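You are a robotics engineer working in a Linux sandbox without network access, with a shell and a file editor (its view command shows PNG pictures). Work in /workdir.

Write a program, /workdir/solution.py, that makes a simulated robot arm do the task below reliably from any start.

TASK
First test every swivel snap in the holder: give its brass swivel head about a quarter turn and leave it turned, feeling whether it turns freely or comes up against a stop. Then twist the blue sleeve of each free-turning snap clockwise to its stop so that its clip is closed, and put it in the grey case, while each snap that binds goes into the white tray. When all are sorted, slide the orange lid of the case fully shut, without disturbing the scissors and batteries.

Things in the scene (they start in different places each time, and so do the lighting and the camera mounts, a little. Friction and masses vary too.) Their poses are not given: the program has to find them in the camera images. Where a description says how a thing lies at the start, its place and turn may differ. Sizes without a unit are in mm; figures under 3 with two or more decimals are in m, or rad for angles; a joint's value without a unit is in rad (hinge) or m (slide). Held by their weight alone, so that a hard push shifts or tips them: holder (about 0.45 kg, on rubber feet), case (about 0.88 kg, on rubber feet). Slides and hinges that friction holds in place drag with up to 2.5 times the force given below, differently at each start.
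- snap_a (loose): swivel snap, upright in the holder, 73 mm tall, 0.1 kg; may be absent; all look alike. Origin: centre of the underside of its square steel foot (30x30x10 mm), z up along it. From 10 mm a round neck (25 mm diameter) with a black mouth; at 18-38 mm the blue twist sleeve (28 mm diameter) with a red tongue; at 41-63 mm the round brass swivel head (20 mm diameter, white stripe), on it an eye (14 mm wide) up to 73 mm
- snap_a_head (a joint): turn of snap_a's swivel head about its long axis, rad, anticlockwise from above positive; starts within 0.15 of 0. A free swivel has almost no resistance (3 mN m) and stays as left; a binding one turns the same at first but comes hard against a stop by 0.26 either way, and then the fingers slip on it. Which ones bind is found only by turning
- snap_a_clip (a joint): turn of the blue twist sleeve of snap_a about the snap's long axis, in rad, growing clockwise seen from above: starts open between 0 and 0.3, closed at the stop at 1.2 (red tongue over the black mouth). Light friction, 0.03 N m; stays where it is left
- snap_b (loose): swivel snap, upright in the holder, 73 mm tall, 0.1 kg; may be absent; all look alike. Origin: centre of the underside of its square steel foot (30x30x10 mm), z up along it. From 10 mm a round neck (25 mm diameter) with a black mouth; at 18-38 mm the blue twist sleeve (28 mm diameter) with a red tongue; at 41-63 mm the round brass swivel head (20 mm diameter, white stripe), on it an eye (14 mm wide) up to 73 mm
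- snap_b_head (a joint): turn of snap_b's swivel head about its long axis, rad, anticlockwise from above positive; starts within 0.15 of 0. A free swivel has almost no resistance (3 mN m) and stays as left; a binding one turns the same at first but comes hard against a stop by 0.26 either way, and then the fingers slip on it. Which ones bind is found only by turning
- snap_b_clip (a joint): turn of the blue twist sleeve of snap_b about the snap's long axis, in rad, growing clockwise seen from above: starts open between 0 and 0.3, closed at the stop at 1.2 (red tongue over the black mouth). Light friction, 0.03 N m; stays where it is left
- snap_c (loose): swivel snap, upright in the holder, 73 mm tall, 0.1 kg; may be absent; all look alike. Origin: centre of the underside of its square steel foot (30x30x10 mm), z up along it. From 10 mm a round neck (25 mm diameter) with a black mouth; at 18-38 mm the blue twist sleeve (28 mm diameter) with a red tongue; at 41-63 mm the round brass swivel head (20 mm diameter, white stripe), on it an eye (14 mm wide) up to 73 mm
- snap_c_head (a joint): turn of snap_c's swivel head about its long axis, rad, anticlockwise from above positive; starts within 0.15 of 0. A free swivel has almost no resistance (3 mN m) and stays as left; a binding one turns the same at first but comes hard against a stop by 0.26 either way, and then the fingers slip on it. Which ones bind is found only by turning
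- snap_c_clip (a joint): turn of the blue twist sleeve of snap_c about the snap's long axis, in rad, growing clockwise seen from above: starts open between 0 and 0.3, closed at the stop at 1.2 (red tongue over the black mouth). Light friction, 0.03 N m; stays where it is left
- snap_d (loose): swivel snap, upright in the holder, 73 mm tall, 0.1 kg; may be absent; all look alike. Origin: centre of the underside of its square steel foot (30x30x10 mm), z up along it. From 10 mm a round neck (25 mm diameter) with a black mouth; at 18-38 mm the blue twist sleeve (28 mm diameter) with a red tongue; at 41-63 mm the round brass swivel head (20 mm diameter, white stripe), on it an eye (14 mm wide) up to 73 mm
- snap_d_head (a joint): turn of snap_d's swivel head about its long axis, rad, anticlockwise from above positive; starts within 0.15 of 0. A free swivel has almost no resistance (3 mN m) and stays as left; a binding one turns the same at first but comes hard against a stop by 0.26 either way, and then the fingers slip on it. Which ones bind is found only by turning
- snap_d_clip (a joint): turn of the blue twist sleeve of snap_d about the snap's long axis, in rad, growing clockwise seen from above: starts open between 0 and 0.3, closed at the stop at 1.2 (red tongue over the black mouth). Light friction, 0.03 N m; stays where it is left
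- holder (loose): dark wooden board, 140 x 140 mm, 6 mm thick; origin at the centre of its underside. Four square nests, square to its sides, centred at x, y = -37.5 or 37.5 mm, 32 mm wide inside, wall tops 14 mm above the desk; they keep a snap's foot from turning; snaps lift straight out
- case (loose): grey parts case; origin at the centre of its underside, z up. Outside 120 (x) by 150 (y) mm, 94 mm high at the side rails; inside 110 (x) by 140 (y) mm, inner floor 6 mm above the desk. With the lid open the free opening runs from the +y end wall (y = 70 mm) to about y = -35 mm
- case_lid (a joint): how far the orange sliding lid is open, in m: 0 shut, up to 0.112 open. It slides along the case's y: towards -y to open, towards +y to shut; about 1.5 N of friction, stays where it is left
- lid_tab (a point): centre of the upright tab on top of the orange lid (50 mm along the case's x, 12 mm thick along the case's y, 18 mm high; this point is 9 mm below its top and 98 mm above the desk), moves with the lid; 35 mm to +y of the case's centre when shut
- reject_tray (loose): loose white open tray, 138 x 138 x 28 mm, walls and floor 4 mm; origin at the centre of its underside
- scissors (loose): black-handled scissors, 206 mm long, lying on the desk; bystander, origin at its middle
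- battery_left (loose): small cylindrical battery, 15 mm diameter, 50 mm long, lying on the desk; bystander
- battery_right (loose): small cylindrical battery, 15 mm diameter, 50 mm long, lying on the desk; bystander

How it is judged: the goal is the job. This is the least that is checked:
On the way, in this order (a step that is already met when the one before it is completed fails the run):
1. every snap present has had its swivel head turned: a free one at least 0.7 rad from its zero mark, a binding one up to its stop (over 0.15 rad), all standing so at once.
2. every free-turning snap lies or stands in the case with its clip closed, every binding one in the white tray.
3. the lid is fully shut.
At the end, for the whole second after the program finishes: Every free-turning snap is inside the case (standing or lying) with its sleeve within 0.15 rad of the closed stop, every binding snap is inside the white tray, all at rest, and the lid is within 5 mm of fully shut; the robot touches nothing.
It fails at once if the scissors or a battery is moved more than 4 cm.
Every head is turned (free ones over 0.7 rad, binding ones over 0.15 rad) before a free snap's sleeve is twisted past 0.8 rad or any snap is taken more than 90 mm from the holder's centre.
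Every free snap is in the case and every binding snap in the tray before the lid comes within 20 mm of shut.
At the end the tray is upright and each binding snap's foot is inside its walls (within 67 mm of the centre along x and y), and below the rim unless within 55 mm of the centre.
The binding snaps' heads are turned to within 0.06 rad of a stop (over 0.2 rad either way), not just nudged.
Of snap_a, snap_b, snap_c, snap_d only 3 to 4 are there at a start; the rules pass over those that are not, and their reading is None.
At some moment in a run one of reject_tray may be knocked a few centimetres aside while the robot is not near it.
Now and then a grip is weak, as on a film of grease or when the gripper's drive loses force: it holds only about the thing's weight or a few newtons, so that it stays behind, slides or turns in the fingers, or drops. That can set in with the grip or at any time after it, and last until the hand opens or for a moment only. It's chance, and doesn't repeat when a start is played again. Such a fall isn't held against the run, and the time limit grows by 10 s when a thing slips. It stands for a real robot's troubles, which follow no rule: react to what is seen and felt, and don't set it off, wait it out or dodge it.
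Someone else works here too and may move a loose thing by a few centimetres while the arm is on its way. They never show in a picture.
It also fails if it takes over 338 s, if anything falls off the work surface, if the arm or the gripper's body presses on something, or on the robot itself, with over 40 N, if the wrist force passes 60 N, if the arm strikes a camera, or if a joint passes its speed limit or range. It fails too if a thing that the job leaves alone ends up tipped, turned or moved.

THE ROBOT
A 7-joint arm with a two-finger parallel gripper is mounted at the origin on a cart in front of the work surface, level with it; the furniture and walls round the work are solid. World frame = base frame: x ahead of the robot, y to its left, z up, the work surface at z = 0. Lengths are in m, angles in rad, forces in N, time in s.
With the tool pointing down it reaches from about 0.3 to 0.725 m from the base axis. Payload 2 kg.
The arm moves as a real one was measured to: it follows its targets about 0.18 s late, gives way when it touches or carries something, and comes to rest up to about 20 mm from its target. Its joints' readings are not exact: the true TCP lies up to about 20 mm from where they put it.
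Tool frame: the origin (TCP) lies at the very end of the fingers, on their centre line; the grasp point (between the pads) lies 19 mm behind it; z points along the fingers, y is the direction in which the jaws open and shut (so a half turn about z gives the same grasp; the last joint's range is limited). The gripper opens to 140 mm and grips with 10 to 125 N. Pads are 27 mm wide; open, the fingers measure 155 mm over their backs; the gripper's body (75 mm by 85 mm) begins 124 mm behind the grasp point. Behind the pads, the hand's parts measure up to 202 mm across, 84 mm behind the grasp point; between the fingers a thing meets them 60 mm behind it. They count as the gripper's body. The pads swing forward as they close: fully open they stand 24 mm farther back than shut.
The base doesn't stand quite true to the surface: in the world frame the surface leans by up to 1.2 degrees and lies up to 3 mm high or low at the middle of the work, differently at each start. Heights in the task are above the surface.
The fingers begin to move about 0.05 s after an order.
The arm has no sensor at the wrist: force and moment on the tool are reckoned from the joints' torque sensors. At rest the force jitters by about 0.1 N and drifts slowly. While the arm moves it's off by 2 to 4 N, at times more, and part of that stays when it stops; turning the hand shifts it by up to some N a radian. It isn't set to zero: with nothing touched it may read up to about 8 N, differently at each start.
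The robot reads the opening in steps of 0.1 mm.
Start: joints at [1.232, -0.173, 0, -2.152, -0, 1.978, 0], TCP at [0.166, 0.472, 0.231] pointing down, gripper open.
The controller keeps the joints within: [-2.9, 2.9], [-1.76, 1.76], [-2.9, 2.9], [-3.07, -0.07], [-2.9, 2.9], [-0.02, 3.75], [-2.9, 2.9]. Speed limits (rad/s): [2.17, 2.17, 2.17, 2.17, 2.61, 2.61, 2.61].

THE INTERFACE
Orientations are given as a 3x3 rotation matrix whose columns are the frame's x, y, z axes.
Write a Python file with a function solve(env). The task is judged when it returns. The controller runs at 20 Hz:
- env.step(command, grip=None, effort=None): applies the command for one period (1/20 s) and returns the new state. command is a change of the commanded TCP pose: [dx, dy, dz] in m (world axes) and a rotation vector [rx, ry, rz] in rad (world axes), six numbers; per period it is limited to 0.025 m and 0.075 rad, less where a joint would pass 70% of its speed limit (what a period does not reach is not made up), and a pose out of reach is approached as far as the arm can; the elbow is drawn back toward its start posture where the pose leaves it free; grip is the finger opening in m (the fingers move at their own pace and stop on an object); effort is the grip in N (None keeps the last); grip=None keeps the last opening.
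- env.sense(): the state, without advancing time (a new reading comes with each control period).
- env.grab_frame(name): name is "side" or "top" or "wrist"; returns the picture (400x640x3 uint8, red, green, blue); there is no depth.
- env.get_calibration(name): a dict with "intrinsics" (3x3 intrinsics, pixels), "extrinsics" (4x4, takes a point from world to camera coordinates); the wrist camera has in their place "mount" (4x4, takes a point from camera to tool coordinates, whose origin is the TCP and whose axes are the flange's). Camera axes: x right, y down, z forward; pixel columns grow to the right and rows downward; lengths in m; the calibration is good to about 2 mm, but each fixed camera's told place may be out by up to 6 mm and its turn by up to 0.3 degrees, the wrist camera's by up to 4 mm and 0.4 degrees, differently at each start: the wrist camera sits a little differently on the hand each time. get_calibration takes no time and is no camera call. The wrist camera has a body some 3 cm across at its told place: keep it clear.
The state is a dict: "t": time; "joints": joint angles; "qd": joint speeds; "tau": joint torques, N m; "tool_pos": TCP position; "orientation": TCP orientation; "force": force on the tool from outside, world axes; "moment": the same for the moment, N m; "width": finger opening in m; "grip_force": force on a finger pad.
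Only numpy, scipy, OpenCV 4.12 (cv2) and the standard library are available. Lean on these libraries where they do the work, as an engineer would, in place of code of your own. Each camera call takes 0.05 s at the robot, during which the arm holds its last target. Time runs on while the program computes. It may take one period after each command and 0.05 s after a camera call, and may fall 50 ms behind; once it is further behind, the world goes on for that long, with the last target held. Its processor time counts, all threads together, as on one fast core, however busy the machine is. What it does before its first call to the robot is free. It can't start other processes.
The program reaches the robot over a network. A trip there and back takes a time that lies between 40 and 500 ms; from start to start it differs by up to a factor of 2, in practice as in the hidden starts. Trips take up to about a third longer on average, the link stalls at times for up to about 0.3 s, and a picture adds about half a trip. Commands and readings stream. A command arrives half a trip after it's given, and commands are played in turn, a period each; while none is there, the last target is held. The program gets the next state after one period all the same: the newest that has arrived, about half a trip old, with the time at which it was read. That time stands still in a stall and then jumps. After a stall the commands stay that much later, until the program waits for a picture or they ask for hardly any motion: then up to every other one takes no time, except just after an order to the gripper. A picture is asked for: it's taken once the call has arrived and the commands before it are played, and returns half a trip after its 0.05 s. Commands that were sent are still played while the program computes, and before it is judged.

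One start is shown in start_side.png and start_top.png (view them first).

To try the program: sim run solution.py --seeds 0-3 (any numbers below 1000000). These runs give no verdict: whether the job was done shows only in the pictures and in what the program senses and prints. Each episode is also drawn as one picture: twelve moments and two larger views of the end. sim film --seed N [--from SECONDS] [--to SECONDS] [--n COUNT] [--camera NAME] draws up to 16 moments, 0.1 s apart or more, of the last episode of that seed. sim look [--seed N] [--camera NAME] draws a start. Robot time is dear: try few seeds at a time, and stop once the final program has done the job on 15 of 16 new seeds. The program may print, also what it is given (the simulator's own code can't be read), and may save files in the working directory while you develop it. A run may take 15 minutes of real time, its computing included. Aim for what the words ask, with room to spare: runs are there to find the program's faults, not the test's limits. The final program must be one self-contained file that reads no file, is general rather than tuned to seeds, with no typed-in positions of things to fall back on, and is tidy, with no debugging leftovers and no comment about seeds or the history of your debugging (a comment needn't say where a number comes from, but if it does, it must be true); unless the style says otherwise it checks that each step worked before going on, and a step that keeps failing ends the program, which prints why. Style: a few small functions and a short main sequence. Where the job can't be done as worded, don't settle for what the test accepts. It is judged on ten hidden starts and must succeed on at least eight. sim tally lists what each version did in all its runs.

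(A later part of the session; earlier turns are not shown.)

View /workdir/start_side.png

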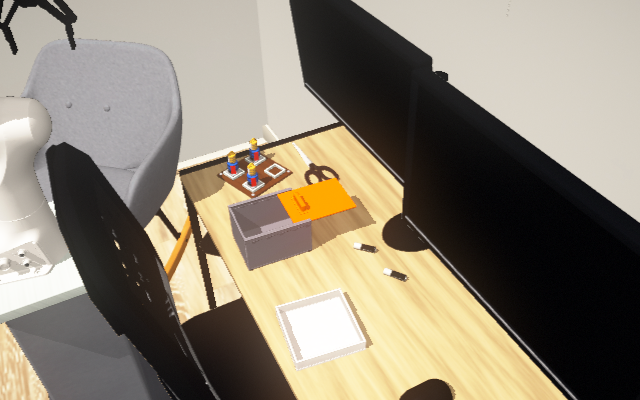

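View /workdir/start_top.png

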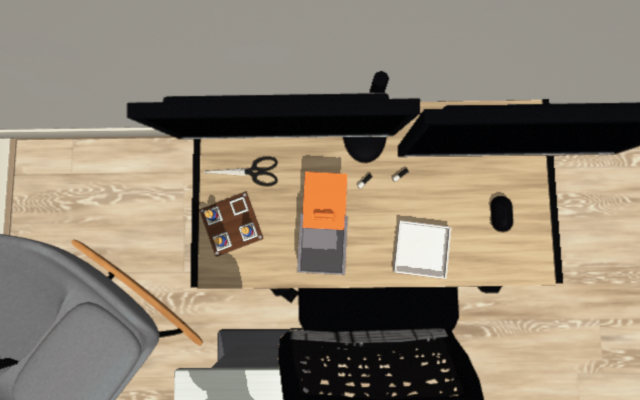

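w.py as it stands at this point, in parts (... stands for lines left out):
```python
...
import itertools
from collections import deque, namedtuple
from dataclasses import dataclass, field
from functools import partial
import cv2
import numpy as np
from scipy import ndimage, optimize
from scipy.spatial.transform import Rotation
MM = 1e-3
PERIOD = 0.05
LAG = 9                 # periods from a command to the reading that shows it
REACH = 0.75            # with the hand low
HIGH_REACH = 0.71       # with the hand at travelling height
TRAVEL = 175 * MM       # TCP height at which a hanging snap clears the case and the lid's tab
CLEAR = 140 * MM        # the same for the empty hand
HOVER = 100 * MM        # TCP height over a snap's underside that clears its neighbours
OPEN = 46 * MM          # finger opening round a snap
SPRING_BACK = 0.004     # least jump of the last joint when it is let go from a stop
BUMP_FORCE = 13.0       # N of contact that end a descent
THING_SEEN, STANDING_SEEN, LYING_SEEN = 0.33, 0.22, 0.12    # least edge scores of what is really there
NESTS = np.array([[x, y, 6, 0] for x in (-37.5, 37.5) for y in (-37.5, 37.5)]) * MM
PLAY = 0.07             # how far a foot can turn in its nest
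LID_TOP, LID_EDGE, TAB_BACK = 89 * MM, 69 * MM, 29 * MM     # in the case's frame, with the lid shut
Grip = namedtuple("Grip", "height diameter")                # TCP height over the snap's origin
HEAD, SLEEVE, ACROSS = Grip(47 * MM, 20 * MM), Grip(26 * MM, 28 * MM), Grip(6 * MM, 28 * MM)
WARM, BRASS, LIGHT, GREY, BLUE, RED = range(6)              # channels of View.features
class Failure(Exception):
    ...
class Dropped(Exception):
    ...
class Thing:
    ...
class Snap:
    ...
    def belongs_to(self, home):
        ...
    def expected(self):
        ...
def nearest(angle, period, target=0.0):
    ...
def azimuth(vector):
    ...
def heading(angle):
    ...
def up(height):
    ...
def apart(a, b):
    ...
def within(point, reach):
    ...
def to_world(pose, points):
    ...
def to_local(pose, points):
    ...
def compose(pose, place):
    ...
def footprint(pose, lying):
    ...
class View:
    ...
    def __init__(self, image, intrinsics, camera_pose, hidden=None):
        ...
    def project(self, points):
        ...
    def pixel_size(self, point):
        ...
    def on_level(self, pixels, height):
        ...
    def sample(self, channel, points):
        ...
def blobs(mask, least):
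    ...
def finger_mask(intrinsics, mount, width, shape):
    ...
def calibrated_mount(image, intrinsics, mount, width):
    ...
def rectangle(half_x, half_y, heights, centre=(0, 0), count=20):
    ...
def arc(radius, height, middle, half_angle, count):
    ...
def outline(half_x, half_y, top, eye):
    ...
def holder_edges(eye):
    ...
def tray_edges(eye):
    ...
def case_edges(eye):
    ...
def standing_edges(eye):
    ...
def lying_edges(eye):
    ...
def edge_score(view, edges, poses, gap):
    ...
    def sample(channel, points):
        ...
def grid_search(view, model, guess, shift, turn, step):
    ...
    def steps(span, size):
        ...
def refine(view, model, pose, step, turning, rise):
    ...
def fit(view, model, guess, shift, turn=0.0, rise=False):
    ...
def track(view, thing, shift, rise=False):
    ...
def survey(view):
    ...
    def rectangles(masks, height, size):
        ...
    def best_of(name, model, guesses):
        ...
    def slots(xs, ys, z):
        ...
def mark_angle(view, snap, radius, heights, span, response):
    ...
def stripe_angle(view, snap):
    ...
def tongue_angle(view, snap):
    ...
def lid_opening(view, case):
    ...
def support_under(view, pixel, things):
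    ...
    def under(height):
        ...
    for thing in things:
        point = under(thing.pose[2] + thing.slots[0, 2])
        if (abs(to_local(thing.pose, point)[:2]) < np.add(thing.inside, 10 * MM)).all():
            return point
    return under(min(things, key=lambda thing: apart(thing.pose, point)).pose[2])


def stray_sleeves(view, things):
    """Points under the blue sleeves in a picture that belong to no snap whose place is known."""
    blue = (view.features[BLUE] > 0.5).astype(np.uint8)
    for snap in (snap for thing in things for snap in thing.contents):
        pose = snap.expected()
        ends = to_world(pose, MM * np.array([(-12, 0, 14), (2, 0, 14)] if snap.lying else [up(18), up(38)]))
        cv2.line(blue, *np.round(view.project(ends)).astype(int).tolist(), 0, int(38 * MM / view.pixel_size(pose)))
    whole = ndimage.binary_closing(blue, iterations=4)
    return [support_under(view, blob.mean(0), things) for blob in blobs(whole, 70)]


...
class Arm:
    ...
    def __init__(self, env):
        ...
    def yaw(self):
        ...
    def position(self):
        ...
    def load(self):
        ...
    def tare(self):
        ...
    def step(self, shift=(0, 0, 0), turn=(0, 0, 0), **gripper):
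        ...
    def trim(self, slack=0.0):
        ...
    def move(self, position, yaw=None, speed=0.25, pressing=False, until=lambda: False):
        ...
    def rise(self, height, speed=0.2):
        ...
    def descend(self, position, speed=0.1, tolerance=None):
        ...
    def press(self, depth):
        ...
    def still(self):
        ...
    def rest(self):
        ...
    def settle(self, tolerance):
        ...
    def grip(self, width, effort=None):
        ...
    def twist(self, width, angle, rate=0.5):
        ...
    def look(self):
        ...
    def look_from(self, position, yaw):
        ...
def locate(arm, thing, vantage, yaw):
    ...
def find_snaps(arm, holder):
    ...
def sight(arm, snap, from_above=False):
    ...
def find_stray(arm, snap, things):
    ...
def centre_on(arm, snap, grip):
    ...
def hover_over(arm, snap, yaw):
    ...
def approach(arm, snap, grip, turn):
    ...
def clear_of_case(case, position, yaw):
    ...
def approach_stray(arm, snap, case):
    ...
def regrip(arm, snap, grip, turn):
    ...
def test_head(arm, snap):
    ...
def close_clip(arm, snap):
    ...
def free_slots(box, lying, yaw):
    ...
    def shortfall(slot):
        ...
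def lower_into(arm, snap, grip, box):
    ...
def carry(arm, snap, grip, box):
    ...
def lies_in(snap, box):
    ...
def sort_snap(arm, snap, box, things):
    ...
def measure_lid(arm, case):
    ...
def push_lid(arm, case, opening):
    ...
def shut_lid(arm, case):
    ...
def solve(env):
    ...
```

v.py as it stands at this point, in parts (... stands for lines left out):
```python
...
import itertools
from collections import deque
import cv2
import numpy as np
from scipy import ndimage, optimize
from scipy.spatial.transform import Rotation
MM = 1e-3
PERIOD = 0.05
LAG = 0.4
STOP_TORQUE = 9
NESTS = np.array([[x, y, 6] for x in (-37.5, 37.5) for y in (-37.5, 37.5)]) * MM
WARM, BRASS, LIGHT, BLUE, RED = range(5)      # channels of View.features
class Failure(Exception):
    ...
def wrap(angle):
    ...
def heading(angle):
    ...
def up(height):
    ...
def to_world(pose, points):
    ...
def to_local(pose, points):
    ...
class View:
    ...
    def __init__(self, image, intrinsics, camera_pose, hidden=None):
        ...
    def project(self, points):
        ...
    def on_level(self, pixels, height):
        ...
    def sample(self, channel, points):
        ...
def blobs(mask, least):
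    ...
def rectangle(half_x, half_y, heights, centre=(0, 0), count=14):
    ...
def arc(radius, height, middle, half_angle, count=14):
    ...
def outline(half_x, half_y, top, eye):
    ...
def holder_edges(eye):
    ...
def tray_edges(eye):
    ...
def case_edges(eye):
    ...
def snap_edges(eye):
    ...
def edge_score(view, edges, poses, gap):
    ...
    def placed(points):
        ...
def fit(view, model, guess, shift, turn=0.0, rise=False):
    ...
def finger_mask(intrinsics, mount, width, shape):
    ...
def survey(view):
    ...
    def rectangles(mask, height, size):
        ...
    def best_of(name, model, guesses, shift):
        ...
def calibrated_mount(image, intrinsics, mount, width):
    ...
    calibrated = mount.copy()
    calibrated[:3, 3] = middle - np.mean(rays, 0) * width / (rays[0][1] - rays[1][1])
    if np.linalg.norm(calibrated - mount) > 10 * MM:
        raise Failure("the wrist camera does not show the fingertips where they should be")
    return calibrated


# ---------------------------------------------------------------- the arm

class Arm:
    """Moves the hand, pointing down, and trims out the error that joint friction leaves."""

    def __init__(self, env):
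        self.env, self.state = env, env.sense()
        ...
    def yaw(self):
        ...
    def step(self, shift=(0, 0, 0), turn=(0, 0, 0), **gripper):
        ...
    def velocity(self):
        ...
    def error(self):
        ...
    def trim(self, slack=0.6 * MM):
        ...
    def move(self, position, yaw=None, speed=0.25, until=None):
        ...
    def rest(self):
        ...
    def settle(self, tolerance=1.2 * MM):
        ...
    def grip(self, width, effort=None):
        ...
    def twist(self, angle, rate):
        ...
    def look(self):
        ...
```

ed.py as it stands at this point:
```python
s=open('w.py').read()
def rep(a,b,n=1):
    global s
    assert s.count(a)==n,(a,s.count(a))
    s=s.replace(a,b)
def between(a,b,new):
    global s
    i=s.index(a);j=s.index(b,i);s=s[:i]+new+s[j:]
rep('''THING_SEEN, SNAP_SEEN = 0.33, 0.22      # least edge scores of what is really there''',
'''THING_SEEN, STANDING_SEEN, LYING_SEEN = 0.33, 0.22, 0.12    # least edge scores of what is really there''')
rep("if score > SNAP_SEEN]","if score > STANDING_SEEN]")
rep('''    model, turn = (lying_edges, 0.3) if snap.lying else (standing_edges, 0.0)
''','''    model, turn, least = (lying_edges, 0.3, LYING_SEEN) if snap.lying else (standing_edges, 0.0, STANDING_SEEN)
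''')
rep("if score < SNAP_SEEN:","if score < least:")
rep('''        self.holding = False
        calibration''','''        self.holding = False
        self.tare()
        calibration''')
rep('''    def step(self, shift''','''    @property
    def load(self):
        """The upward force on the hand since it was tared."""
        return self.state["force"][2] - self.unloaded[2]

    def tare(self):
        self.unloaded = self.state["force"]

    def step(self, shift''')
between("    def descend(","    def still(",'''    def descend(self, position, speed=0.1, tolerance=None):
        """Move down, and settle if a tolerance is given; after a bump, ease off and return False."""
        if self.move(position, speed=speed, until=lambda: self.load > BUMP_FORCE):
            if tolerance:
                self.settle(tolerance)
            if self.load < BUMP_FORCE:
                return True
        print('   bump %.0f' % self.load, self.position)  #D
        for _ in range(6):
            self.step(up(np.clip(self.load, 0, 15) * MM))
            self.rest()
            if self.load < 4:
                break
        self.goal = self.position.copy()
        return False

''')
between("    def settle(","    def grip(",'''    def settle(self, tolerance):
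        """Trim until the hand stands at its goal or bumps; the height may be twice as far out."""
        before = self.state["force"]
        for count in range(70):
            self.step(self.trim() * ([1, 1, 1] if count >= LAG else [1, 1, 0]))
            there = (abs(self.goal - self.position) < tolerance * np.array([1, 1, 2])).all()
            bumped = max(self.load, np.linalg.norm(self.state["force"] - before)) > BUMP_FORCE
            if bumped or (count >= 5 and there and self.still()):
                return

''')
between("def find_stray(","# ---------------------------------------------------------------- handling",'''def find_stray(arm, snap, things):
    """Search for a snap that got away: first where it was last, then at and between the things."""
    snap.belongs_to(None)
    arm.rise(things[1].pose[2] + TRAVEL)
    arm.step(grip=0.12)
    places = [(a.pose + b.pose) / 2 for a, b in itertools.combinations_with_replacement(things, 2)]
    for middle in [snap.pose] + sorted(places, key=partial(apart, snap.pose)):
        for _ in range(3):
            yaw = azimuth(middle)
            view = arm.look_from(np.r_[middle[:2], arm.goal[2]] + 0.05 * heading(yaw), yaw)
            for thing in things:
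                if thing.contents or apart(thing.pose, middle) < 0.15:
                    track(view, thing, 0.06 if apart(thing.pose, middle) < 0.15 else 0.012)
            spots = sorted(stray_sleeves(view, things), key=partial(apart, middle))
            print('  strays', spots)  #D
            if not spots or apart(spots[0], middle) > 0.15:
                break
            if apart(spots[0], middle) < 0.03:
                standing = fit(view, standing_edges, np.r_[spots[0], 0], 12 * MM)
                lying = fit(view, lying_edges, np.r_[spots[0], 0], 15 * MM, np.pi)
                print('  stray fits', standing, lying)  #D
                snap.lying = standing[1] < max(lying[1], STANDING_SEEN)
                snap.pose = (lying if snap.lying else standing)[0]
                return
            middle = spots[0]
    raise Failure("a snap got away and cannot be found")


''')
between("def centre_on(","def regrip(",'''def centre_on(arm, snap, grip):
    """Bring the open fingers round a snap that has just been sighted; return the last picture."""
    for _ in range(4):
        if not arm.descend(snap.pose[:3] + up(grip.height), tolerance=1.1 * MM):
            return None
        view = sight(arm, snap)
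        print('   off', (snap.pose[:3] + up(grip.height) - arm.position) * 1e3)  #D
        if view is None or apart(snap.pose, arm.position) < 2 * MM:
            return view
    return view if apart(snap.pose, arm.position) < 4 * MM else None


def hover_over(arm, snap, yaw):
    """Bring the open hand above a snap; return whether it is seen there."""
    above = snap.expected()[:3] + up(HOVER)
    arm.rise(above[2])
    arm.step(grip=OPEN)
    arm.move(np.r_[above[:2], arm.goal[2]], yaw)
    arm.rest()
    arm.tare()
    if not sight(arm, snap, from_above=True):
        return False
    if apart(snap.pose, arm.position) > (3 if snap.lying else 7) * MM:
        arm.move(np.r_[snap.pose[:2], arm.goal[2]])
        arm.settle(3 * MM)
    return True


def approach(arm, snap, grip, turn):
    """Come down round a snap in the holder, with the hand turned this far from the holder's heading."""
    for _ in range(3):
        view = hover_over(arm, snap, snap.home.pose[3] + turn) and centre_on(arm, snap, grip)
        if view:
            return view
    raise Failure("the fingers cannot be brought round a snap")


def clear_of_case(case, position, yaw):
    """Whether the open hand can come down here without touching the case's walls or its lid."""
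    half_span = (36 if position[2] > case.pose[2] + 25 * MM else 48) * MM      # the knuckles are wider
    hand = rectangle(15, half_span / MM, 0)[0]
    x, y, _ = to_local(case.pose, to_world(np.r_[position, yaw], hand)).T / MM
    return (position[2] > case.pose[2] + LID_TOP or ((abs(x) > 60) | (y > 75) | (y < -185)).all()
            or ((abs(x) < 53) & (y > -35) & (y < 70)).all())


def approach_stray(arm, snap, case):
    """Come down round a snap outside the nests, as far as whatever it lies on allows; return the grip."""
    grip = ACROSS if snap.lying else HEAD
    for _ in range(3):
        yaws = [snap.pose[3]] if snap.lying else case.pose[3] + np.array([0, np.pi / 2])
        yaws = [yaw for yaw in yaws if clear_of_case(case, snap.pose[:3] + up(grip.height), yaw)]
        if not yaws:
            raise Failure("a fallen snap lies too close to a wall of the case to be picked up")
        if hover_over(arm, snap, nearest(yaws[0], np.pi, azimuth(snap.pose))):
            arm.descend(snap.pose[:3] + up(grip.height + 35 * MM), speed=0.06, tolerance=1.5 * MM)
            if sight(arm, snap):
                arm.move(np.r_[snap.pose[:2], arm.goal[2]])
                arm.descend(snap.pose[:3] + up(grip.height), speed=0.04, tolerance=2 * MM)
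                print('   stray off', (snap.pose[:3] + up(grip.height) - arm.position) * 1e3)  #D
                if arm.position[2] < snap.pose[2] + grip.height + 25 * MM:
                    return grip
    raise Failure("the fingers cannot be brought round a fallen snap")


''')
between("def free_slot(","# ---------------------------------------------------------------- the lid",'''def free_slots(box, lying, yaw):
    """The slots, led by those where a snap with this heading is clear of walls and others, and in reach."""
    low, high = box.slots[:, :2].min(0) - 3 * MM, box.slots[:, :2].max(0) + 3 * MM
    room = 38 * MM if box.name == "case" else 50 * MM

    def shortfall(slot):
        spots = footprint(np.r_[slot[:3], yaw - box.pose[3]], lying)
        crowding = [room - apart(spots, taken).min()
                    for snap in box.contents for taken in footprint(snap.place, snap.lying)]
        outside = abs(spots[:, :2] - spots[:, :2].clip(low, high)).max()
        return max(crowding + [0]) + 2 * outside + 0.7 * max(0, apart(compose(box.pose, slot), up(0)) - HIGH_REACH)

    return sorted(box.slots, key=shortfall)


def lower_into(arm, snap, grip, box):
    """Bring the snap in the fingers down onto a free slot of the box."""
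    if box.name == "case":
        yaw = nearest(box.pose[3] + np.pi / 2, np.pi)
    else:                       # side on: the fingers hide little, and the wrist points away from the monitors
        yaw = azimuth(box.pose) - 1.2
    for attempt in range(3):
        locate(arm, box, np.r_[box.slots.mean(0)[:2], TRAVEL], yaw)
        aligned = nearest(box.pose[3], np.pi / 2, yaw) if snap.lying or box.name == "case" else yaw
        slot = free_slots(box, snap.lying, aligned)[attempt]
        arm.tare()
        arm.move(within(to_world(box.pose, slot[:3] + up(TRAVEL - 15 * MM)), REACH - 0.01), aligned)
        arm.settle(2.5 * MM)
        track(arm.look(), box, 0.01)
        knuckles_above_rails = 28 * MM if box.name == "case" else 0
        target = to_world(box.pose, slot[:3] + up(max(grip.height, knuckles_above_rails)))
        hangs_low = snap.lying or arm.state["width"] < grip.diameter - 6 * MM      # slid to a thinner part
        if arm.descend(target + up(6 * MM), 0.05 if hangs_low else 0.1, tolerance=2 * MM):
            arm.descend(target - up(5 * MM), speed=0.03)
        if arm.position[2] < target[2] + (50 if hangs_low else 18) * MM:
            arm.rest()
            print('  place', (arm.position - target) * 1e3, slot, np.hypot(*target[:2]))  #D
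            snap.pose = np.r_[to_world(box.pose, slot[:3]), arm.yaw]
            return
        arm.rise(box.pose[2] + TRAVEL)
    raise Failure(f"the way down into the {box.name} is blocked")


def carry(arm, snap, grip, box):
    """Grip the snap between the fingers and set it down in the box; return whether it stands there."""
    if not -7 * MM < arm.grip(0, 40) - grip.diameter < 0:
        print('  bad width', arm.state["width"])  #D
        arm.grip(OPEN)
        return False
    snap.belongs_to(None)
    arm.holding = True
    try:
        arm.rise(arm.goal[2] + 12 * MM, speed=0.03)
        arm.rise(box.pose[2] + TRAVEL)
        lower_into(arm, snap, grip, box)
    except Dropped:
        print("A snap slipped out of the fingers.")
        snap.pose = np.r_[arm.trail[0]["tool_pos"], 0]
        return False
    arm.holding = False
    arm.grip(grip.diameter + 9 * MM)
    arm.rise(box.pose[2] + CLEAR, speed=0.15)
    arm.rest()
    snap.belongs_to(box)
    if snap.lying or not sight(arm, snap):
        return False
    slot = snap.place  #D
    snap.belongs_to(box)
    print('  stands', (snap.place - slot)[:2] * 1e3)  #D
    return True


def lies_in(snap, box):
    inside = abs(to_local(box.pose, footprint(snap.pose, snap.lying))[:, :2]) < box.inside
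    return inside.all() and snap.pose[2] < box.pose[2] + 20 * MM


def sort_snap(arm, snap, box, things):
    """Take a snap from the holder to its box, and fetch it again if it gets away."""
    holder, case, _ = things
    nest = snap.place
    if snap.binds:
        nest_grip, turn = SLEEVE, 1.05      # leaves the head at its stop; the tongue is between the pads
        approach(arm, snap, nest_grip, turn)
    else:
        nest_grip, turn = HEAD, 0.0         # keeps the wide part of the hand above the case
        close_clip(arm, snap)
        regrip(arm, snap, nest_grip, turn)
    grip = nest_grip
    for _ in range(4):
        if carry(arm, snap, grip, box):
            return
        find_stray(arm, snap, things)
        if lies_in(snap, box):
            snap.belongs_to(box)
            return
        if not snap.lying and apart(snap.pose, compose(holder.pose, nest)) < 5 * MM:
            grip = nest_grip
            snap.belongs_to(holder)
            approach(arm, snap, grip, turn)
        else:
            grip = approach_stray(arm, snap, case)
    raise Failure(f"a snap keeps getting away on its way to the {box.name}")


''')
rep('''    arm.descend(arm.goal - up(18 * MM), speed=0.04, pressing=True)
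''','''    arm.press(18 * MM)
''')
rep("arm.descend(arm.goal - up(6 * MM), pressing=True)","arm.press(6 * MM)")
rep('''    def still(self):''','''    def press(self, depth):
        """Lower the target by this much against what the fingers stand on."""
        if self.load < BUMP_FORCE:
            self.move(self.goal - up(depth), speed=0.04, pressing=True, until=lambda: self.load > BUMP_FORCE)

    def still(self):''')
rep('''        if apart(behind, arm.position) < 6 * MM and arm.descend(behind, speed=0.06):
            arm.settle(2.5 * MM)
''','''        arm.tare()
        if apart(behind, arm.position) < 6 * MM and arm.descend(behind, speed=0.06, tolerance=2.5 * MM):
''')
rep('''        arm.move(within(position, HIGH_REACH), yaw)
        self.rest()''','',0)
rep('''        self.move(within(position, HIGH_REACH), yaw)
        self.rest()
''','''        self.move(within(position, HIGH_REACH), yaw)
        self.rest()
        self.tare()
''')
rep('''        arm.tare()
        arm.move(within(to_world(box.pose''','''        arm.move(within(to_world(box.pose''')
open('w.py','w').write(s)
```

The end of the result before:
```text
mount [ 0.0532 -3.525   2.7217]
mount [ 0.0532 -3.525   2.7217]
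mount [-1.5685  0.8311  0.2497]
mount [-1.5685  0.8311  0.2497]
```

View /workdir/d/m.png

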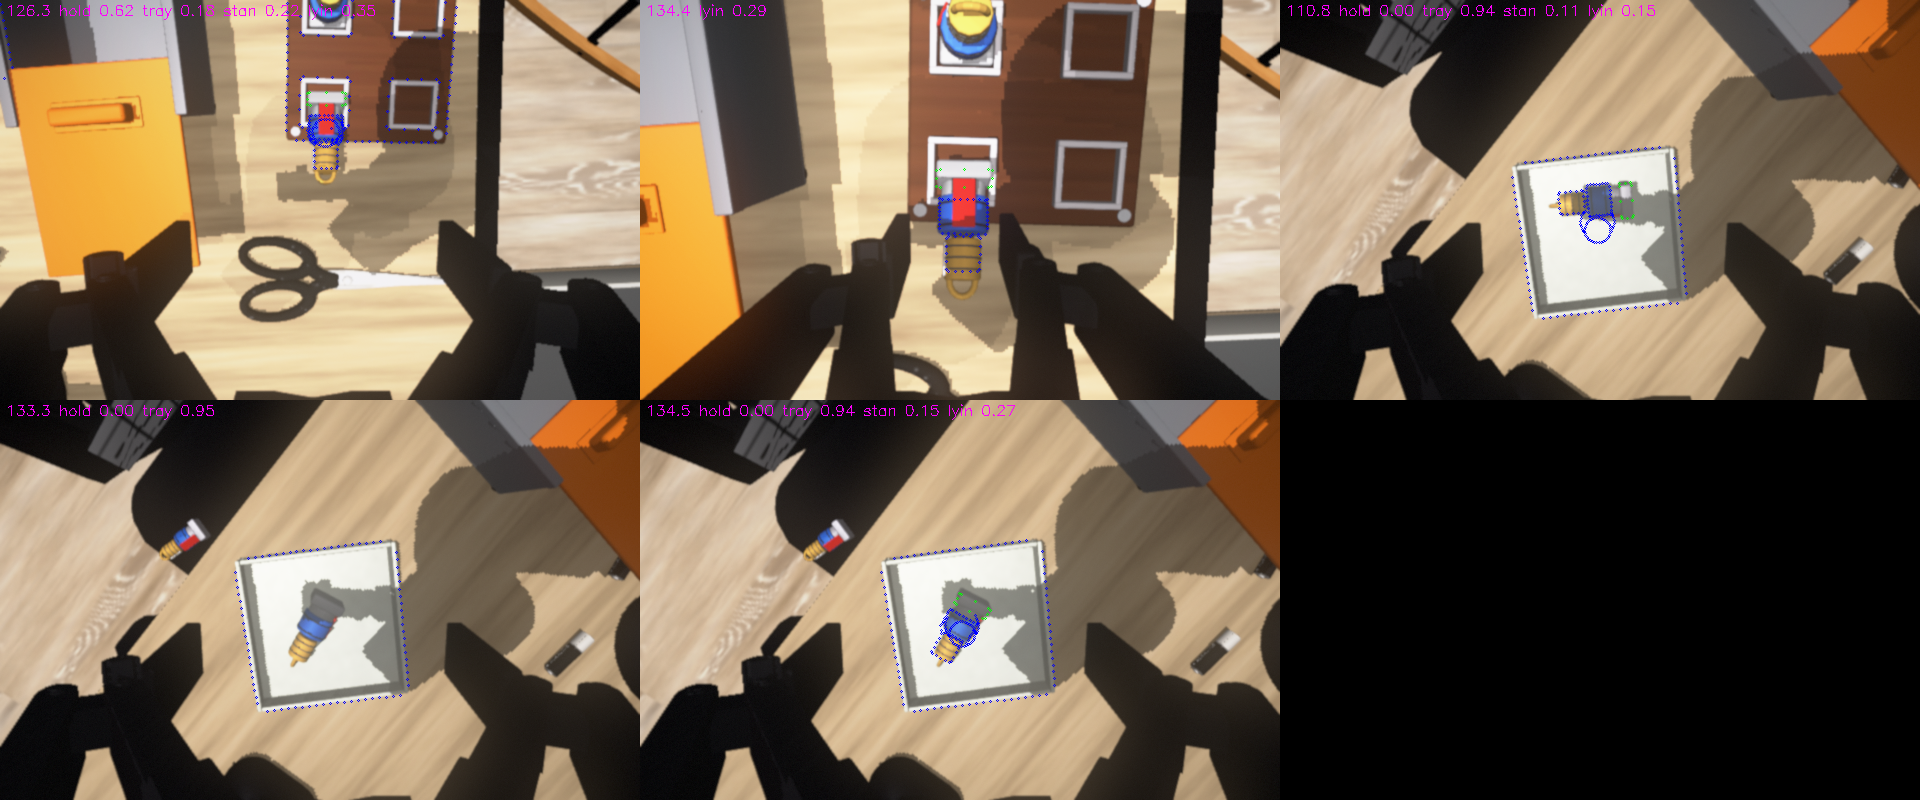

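```bash
cd /workdir; cat > ed.py <<'E'
s=open('w.py').read()
def rep(a,b,n=1):
    global s
    assert s.count(a)==n,(a,s.count(a))
    s=s.replace(a,b)
def between(a,b,new):
    global s
    i=s.index(a);j=s.index(b,i);s=s[:i]+new+s[j:]
between("def stray_sleeves(","# ---------------------------------------------------------------- the arm",'''def sleeve_mask(view, snap):
    """The pixels at which a snap's sleeve is expected, with a margin."""
    pose = snap.expected()
    ends = to_world(pose, MM * np.array([(-12, 0, 14), (2, 0, 14)] if snap.lying else [up(18), up(38)]))
    return cv2.line(np.zeros(view.features.shape[1:], np.uint8), *np.round(view.project(ends)).astype(int).tolist(),
                    1, int(38 * MM / view.pixel_size(pose))) > 0


def stray_sleeves(view, things):
    """Points under the blue sleeves in a picture that belong to no snap whose place is known."""
    blue = view.features[BLUE] > 0.5
    masks = {snap: sleeve_mask(view, snap) for thing in things for snap in thing.contents}
    unknown = ndimage.binary_closing(blue & (sum(masks.values()) == 0), iterations=4)
    spots = [support_under(view, blob.mean(0), things) for blob in blobs(unknown, 70)]
    for snap, mask in masks.items():
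        if snap.home.name == "tray" and blue[mask].sum() < 70:      # knocked from its place: one spot is its own
            spots.sort(key=partial(apart, snap.expected()))
            if spots and apart(spots[0], snap.expected()) < 0.07:
                del spots[0]
    return spots


def fit_stray(view, snap, spot, holder):
    """Find out how a snap lies or stands at this spot."""
    on_nests = up(5 * MM) * (abs(to_local(holder.pose, spot)[:2]) < holder.inside).all()
    standing = fit(view, standing_edges, np.r_[spot, 0], 12 * MM)
    lying = fit(view, lying_edges, np.r_[spot + on_nests, 0], 15 * MM, np.pi)
    print('  stray fits', standing, lying)  #D
    snap.lying = standing[1] < max(lying[1], STANDING_SEEN)
    snap.pose = (lying if snap.lying else standing)[0]


''')
between("                standing = fit(view, standing_edges, np.r_[spots[0]","                return\n","                fit_stray(view, snap, spots[0], things[0])\n")
rep('''    for _ in range(4):
        if carry(arm, snap, grip, box):''','''    for tries_left in (3, 2, 1, 0):
        if carry(arm, snap, grip, box):''')
rep('''            return
        if not snap.lying and apart(snap.pose, compose''','''            return
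        if not tries_left:
            raise Failure(f"a snap keeps getting away on its way to the {box.name}")
        if not snap.lying and apart(snap.pose, compose''')
rep('''            grip = approach_stray(arm, snap, case)
    raise Failure(f"a snap keeps getting away on its way to the {box.name}")
''','''            grip = approach_stray(arm, snap, case)
''')
open('w.py','w').write(s)
E
python3 ed.py && (cat w.py devwrap.py inject.py; echo 'DELAY=(28,75)') > dev.py && sim run dev.py --seeds 15-18 > o.txt; grep -v 'twist\|head \|survey\|mount\|  lid\|track\|    off' o.txt | cut -c1-220
```

```text
seed 15: ran (225.95 s, 5.31 s of it while the program computed)
  peaks (forces smoothed over 0.04 s; joint_speed as a share of its limit): {'wrist_N': 14.27, 'joint_speed': 0.56}; upsets: ['reject_tray knocked at 29.6 s']
  printed:
    6.1 snaps [0.53 0.63 0.5  0.62] 0.18783463851897508 -0.09496695824454582
    65.5 INJECT drop at [0.5345 0.0228 0.1706]
    66.2 A snap slipped out of the fingers.
    68.3   strays [array([0.552 , 0.0364, 0.0056])]
    70.2   strays [array([0.5517, 0.0358, 0.0056])]
    70.5   stray fits (array([0.5487, 0.0328, 0.0056, 0.    ]), np.float64(0.15357667922973633)) (array([0.5474, 0.0413, 0.0106, 1.3581]), np.float64(0.3558489680290222))
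    80.6    stray off [ 0.1332  0.0724 -0.0133]
    99.2   place [-0.0463 -0.0629 -5.1907] [0.03  0.    0.004 0.   ] 0.5350536843416196
    104.2   strays [array([ 0.3647, -0.382 ,  0.003 ])]
    104.5   stray fits (array([ 0.3689, -0.3778,  0.003 ,  0.    ]), np.float64(0.11650084495544434)) (array([ 0.3706, -0.3869,  0.003 , -1.5503]), np.float64(0.2318626344203949))
    118.5 INJECT drop at [ 0.4527 -0.0215  0.1707]
    119.2 A snap slipped out of the fingers.
    121.4   strays [array([ 0.4361, -0.0862,  0.0083])]
    121.7   stray fits (array([ 0.4378, -0.0912,  0.0083,  0.    ]), np.float64(0.11660795211791992)) (array([ 0.4285, -0.0842,  0.0083,  1.9521]), np.float64(0.346061110496521))
    131.7    stray off [-0.2508 -0.1282 -0.279 ]
    145.7   place [ 1.1196 -0.966   4.774 ] [-0.03   0.     0.004  0.   ] 0.5800184888338896
    150.8   strays [array([ 0.4382, -0.3964,  0.0034])]
    151.1   stray fits (array([ 0.4308, -0.3979,  0.0034,  0.    ]), np.float64(0.08958110809326172)) (array([ 0.4316, -0.3914,  0.0034,  1.5115]), np.float64(0.22812634706497192))
    165.2   clip -0.06 [ 0.4938 -0.0008 -0.0027 -0.0606]
    178.2   place [-0.4714 -0.0186 -5.5937] [0.02  0.038 0.006 0.   ] 0.4585608175003466
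    180.3   stands [-6.3583  6.5563]
    192.1   clip -0.32 [ 0.4941 -0.0004  0.0005 -0.062 ]
    204.6   place [-0.1445 -0.0233 -3.0737] [ 0.02  -0.005  0.006  0.   ] 0.4988805926653684
    206.8   stands [-4.8392 -0.0896]
    209.9 lid 0.10600000000000001
    224.5 Done: 2 in the case, 2 in the tray, lid shut.
    /workdir/d/r3180.pkl
seed 16: ran (187.53 s, 4.82 s of it while the program computed)
  peaks (forces smoothed over 0.04 s; joint_speed as a share of its limit): {'wrist_N': 7.26, 'joint_speed': 0.51}; upsets: ['case was moved 20 mm at 5.7 s']
  printed:
    7.4 snaps [0.38 0.02 0.47 0.63] 0.10383617471341999 -0.08763172151153498
    55.9 INJECT drop at [ 0.5517 -0.1044  0.171 ]
    56.5 A snap slipped out of the fingers.
    58.5   strays [array([ 0.5593, -0.1026,  0.0075])]
    60.3   strays [array([ 0.5595, -0.1025,  0.0075])]
    60.5   stray fits (array([ 0.5555, -0.0987,  0.0075,  0.    ]), np.float64(0.11294624328613281)) (array([ 0.5627, -0.097 ,  0.0125,  1.7339]), np.float64(0.38789278268814087))
    70.2    stray off [0.014  0.3694 0.2842]
    86.1   place [ 0.2083 -0.8052 -0.9983] [-0.03   0.     0.004  0.   ] 0.7064472246571042
    90.5   strays [array([ 0.4305, -0.5705,  0.0144])]
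    90.7   stray fits (array([ 0.4259, -0.5645,  0.0144,  0.    ]), np.float64(0.14293162345886232)) (array([ 0.4293, -0.5655,  0.0144,  1.5407]), np.float64(0.2863866686820984))
    102.9 INJECT drop at [ 0.4766 -0.1137  0.1826]
    103.6 A snap slipped out of the fingers.
    105.7   strays [array([ 0.3913, -0.1465,  0.003 ])]
    107.9   strays [array([ 0.3916, -0.1462,  0.003 ])]
    108.1   stray fits (array([ 0.3911, -0.1468,  0.003 ,  0.    ]), np.float64(0.1306999969482422)) (array([ 0.3867, -0.1456,  0.003 ,  3.06  ]), np.float64(0.40464943647384644))
    117.9    stray off [0.3117 0.613  0.2724]
    133.2   place [ 0.1324 -0.2002 -1.8704] [0.03  0.    0.004 0.   ] 0.7374395913533192
    137.9   strays [array([ 0.4888, -0.5604,  0.014 ])]
    138.2   stray fits (array([ 0.4844, -0.5553,  0.014 ,  0.    ]), np.float64(0.13708213806152345)) (array([ 0.4876, -0.5557,  0.014 ,  1.7043]), np.float64(0.31349825859069824))
    152.5   clip 0.01 [ 0.515  -0.1293 -0.0005 -0.0806]
    165.9   place [-0.1743  0.1    -5.7115] [0.02  0.038 0.006 0.   ] 0.5646397410125436
    168.2   stands [-5.1751  2.8519]
    171.3 lid 0.10900000000000001
    186.0 Done: 1 in the case, 2 in the tray, lid shut.
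    /workdir/d/r3181.pkl
seed 17: ran (91.17 s, 2.38 s of it while the program computed)
  peaks (forces smoothed over 0.04 s; joint_speed as a share of its limit): {'wrist_N': 21.35, 'joint_speed': 0.54}; upsets: ['reject_tray knocked at 20.2 s']
  printed:
    6.8 snaps [0.02 0.55 0.56 0.55] 0.06295015314769081 0.2627197587890515
    57.4 INJECT drop at [0.54   0.0263 0.1181]
    58.1 A snap slipped out of the fingers.
    60.5   strays [array([ 0.5255, -0.0188,  0.0091])]
    62.1   strays [array([ 0.5257, -0.0187,  0.0091])]
    62.3   stray fits (array([ 0.5237, -0.0236,  0.0091,  0.    ]), np.float64(0.12391987800598145)) (array([ 0.5249, -0.0236,  0.0141, -1.7802]), np.float64(0.47313040494918823))
    69.6    bump 13 [ 0.5283 -0.0231  0.0746]
    72.8    bump 14 [ 0.5269 -0.0224  0.074 ]
    74.6    stray off [  0.4054   0.59   -54.8556]
    78.7    bump 14 [ 0.5265 -0.0216  0.0742]
    81.8    bump 15 [ 0.5203 -0.021   0.0499]
    82.9    stray off [  0.269    0.4396 -31.3676]
    88.3    bump 14 [ 0.5247 -0.0204  0.0499]
    89.7    stray off [ -2.0492   0.0726 -30.8115]
    89.7 Stopped: the fingers cannot be brought round a fallen snap.
    /workdir/d/r3182.pkl
seed 18: ran (58.94 s, 2.67 s of it while the program computed)
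  peaks (forces smoothed over 0.04 s; joint_speed as a share of its limit): {'wrist_N': 5.8, 'joint_speed': 0.51}; upsets: ['reject_tray knocked at 20.9 s', 'case was moved 35 mm at 52.8 s']
  printed:
    8.0 snaps [0.49 0.04 0.58 0.61] 0.2588847954165674 -0.036917048903508665
    52.1 INJECT drop at [0.516  0.0148 0.1714]
    52.8 A snap slipped out of the fingers.
    55.2   strays [array([ 0.5839, -0.1478,  0.    ])]
    57.3   strays [array([ 0.5817, -0.1454,  0.    ])]
    57.6   stray fits (array([ 0.5797, -0.1405,  0.    ,  0.    ]), np.float64(0.12865942001342773)) (array([ 0.5839, -0.1522,  0.    , -0.8   ]), np.float64(0.3300606608390808))
    57.6 Stopped: a fallen snap lies too close to a wall of the case to be picked up.
    /workdir/d/r3183.pkl
seed 15 drawn, picture: /workdir/pics/film_36_15.png
seed 16 drawn, picture: /workdir/pics/film_36_16.png
seed 17 drawn, picture: /workdir/pics/film_36_17.png
seed 18 drawn, picture: /workdir/pics/film_36_18.png
4 run
```

```bash
cd /workdir; python3 show.py 3180 184 193 3182 62 66 3182 70 72 3183 57 58
```

View /workdir/d/m.png

```text
mount [ 0.0532 -3.525   2.7217]
mount [ 2.3375 -0.2403  3.0929]
mount [ 2.3375 -0.2403  3.0929]
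mount [-2.1068  0.672   2.4621]
```

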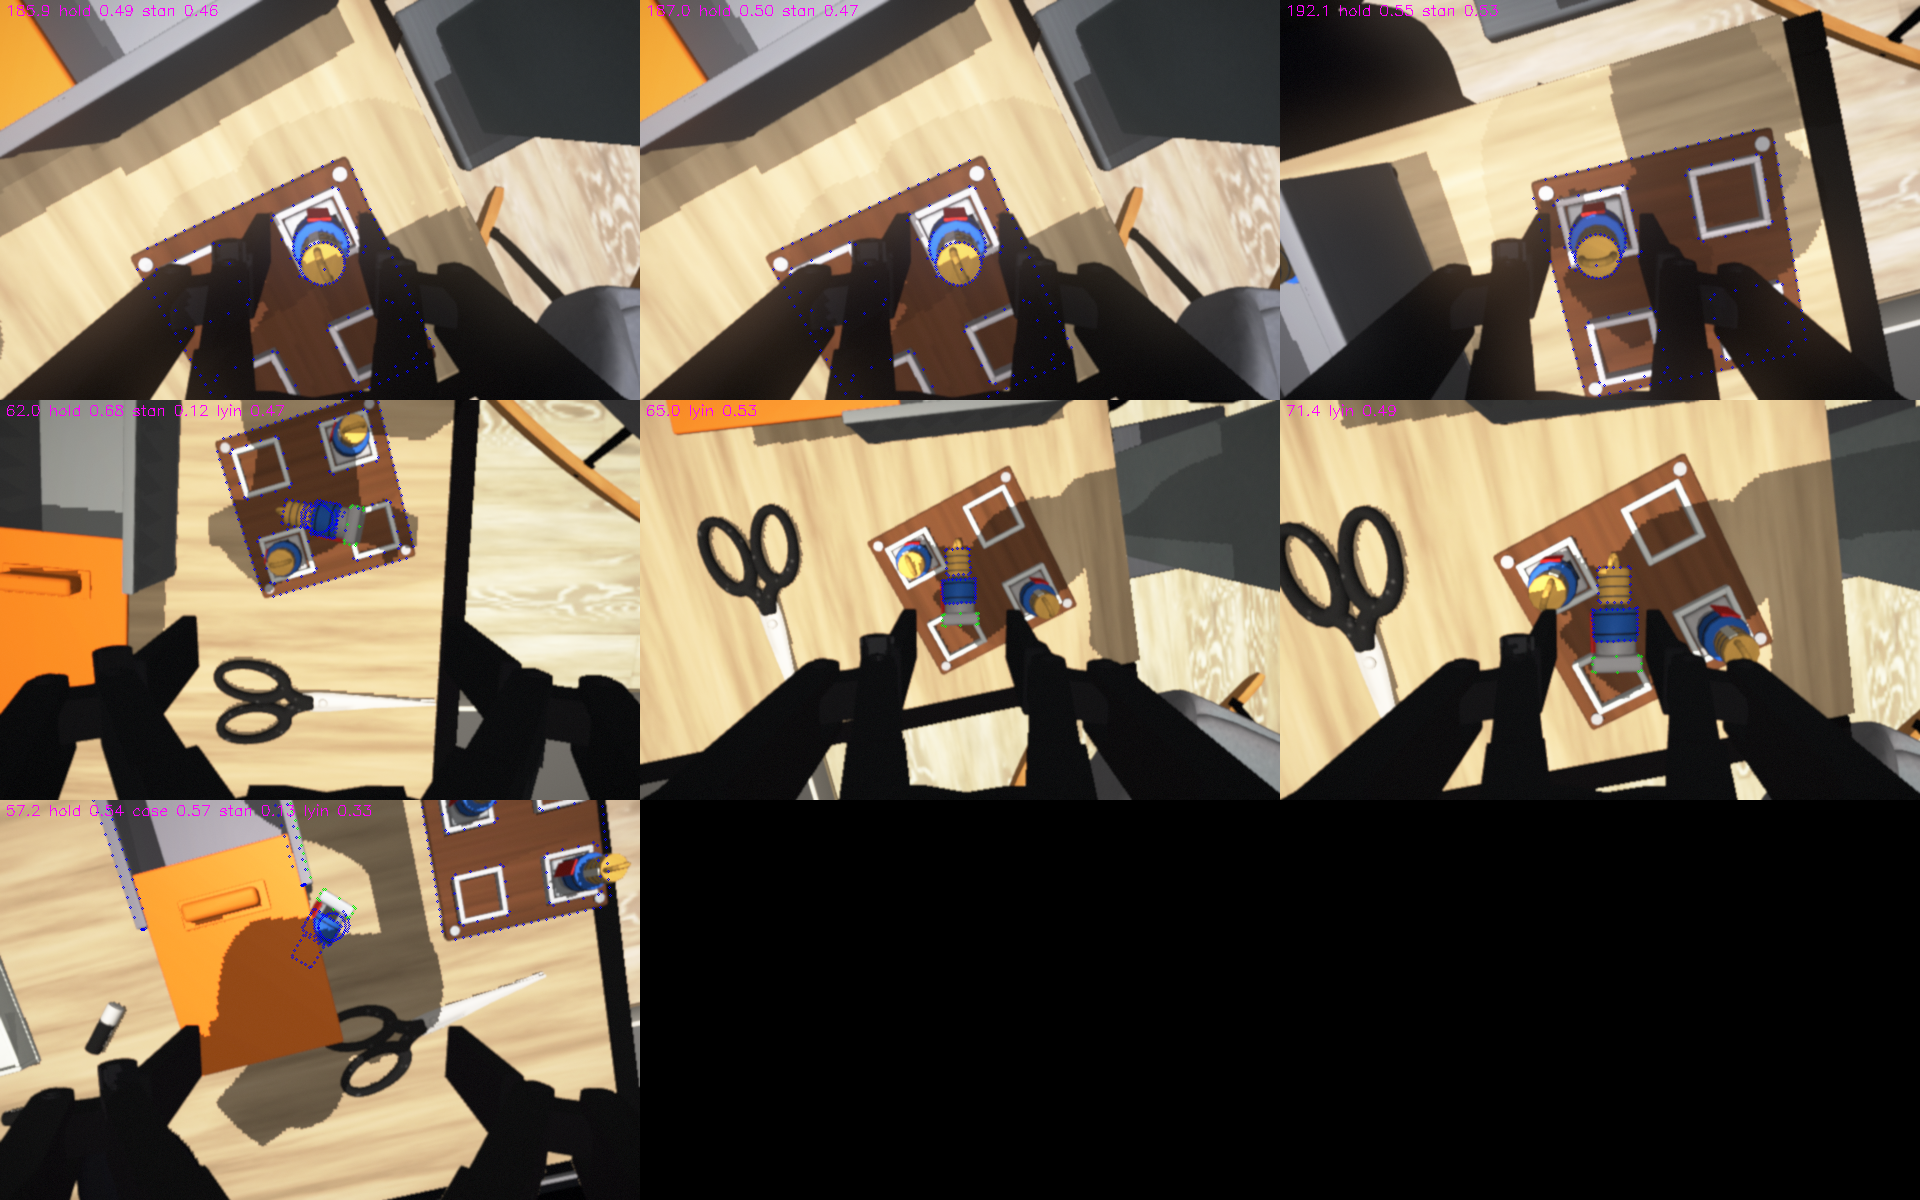

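```bash
cd /workdir; cat show.py; sed -n '/^seed 15: ran/,/^seed 16/p' o.txt | grep -B8 'clip -0.32'
```

```text
# show.py run.pkl t0 t1 : pictures with fits
import sys,pickle
exec(open('w.py').read())
np.set_printoptions(precision=4,suppress=True,linewidth=150)
def load(f):
    cal,L,P,F=pickle.load(open(f,'rb'));c=cal['wrist'];c['mount']=calibrated_mount(P[0][1],c['intrinsics'],c['mount'],.14);return cal,L,P,F
def wv(cal,p):
    s=p[2];T=np.eye(4);T[:3,:3]=s['orientation'];T[:3,3]=s['tool_pos'];c=cal['wrist']
    if p[0]!='wrist': return View(p[1],cal[p[0]]['intrinsics'],np.linalg.inv(cal[p[0]]['extrinsics']))
    return View(p[1],c['intrinsics'],T@c['mount'],finger_mask(c['intrinsics'],c['mount'],s['width'],(400,640)))
if __name__=='__main__':
    ims=[];a=sys.argv[1:]
    for f,t0,t1 in zip(a[::3],a[1::3],a[2::3]):
        cal,L,P,F=load('d/r%s.pkl'%f)
        for k,p in enumerate(P):
            if not float(t0)<=p[2]['t']<=float(t1): continue
            v=wv(cal,p);im=p[1][...,::-1].copy();tx='%.1f'%p[2]['t']
            for j,nm,g,(po,sc) in F:
                if j!=k: continue
                tx+=' %s %.2f'%(nm[:4],sc)
                for ch,sg,pt,n in globals()[nm](to_local(po,v.eye)):
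                    for u in v.project(to_world(po,pt)):
                        if 0<=u[0]<639 and 0<=u[1]<399: cv2.circle(im,(int(u[0]+.5),int(u[1]+.5)),1,(0,255,0) if ch==0 else (255,0,0))
            cv2.putText(im,tx,(5,15),0,.5,(255,0,255));ims.append(im)
    ims=ims[:15];ims+=[ims[0]*0]*(-len(ims)%3)
    cv2.imwrite('d/m.png',np.vstack([np.hstack(ims[i:i+3]) for i in range(0,len(ims),3)]))
    167.6    off [-0.6435 -0.5492  0.4542]
    172.4   track case [ 0.4576 -0.2058  0.0034  1.5829] 0.65 moved 0.003
    178.2   place [-0.4714 -0.0186 -5.5937] [0.02  0.038 0.006 0.   ] 0.4585608175003466
    180.3   stands [-6.3583  6.5563]
    182.7   track holder [ 0.4961 -0.0029  0.0005 -0.065 ] 0.64 moved 0.003
    185.9    off [-1.9733  2.5968 -0.8866]
    187.0    off [-0.7079  1.1929  0.9007]
    191.7    twist -1.40 gf 4.6 dq 0.0027
    192.1   clip -0.32 [ 0.4941 -0.0004  0.0005 -0.062 ]
```

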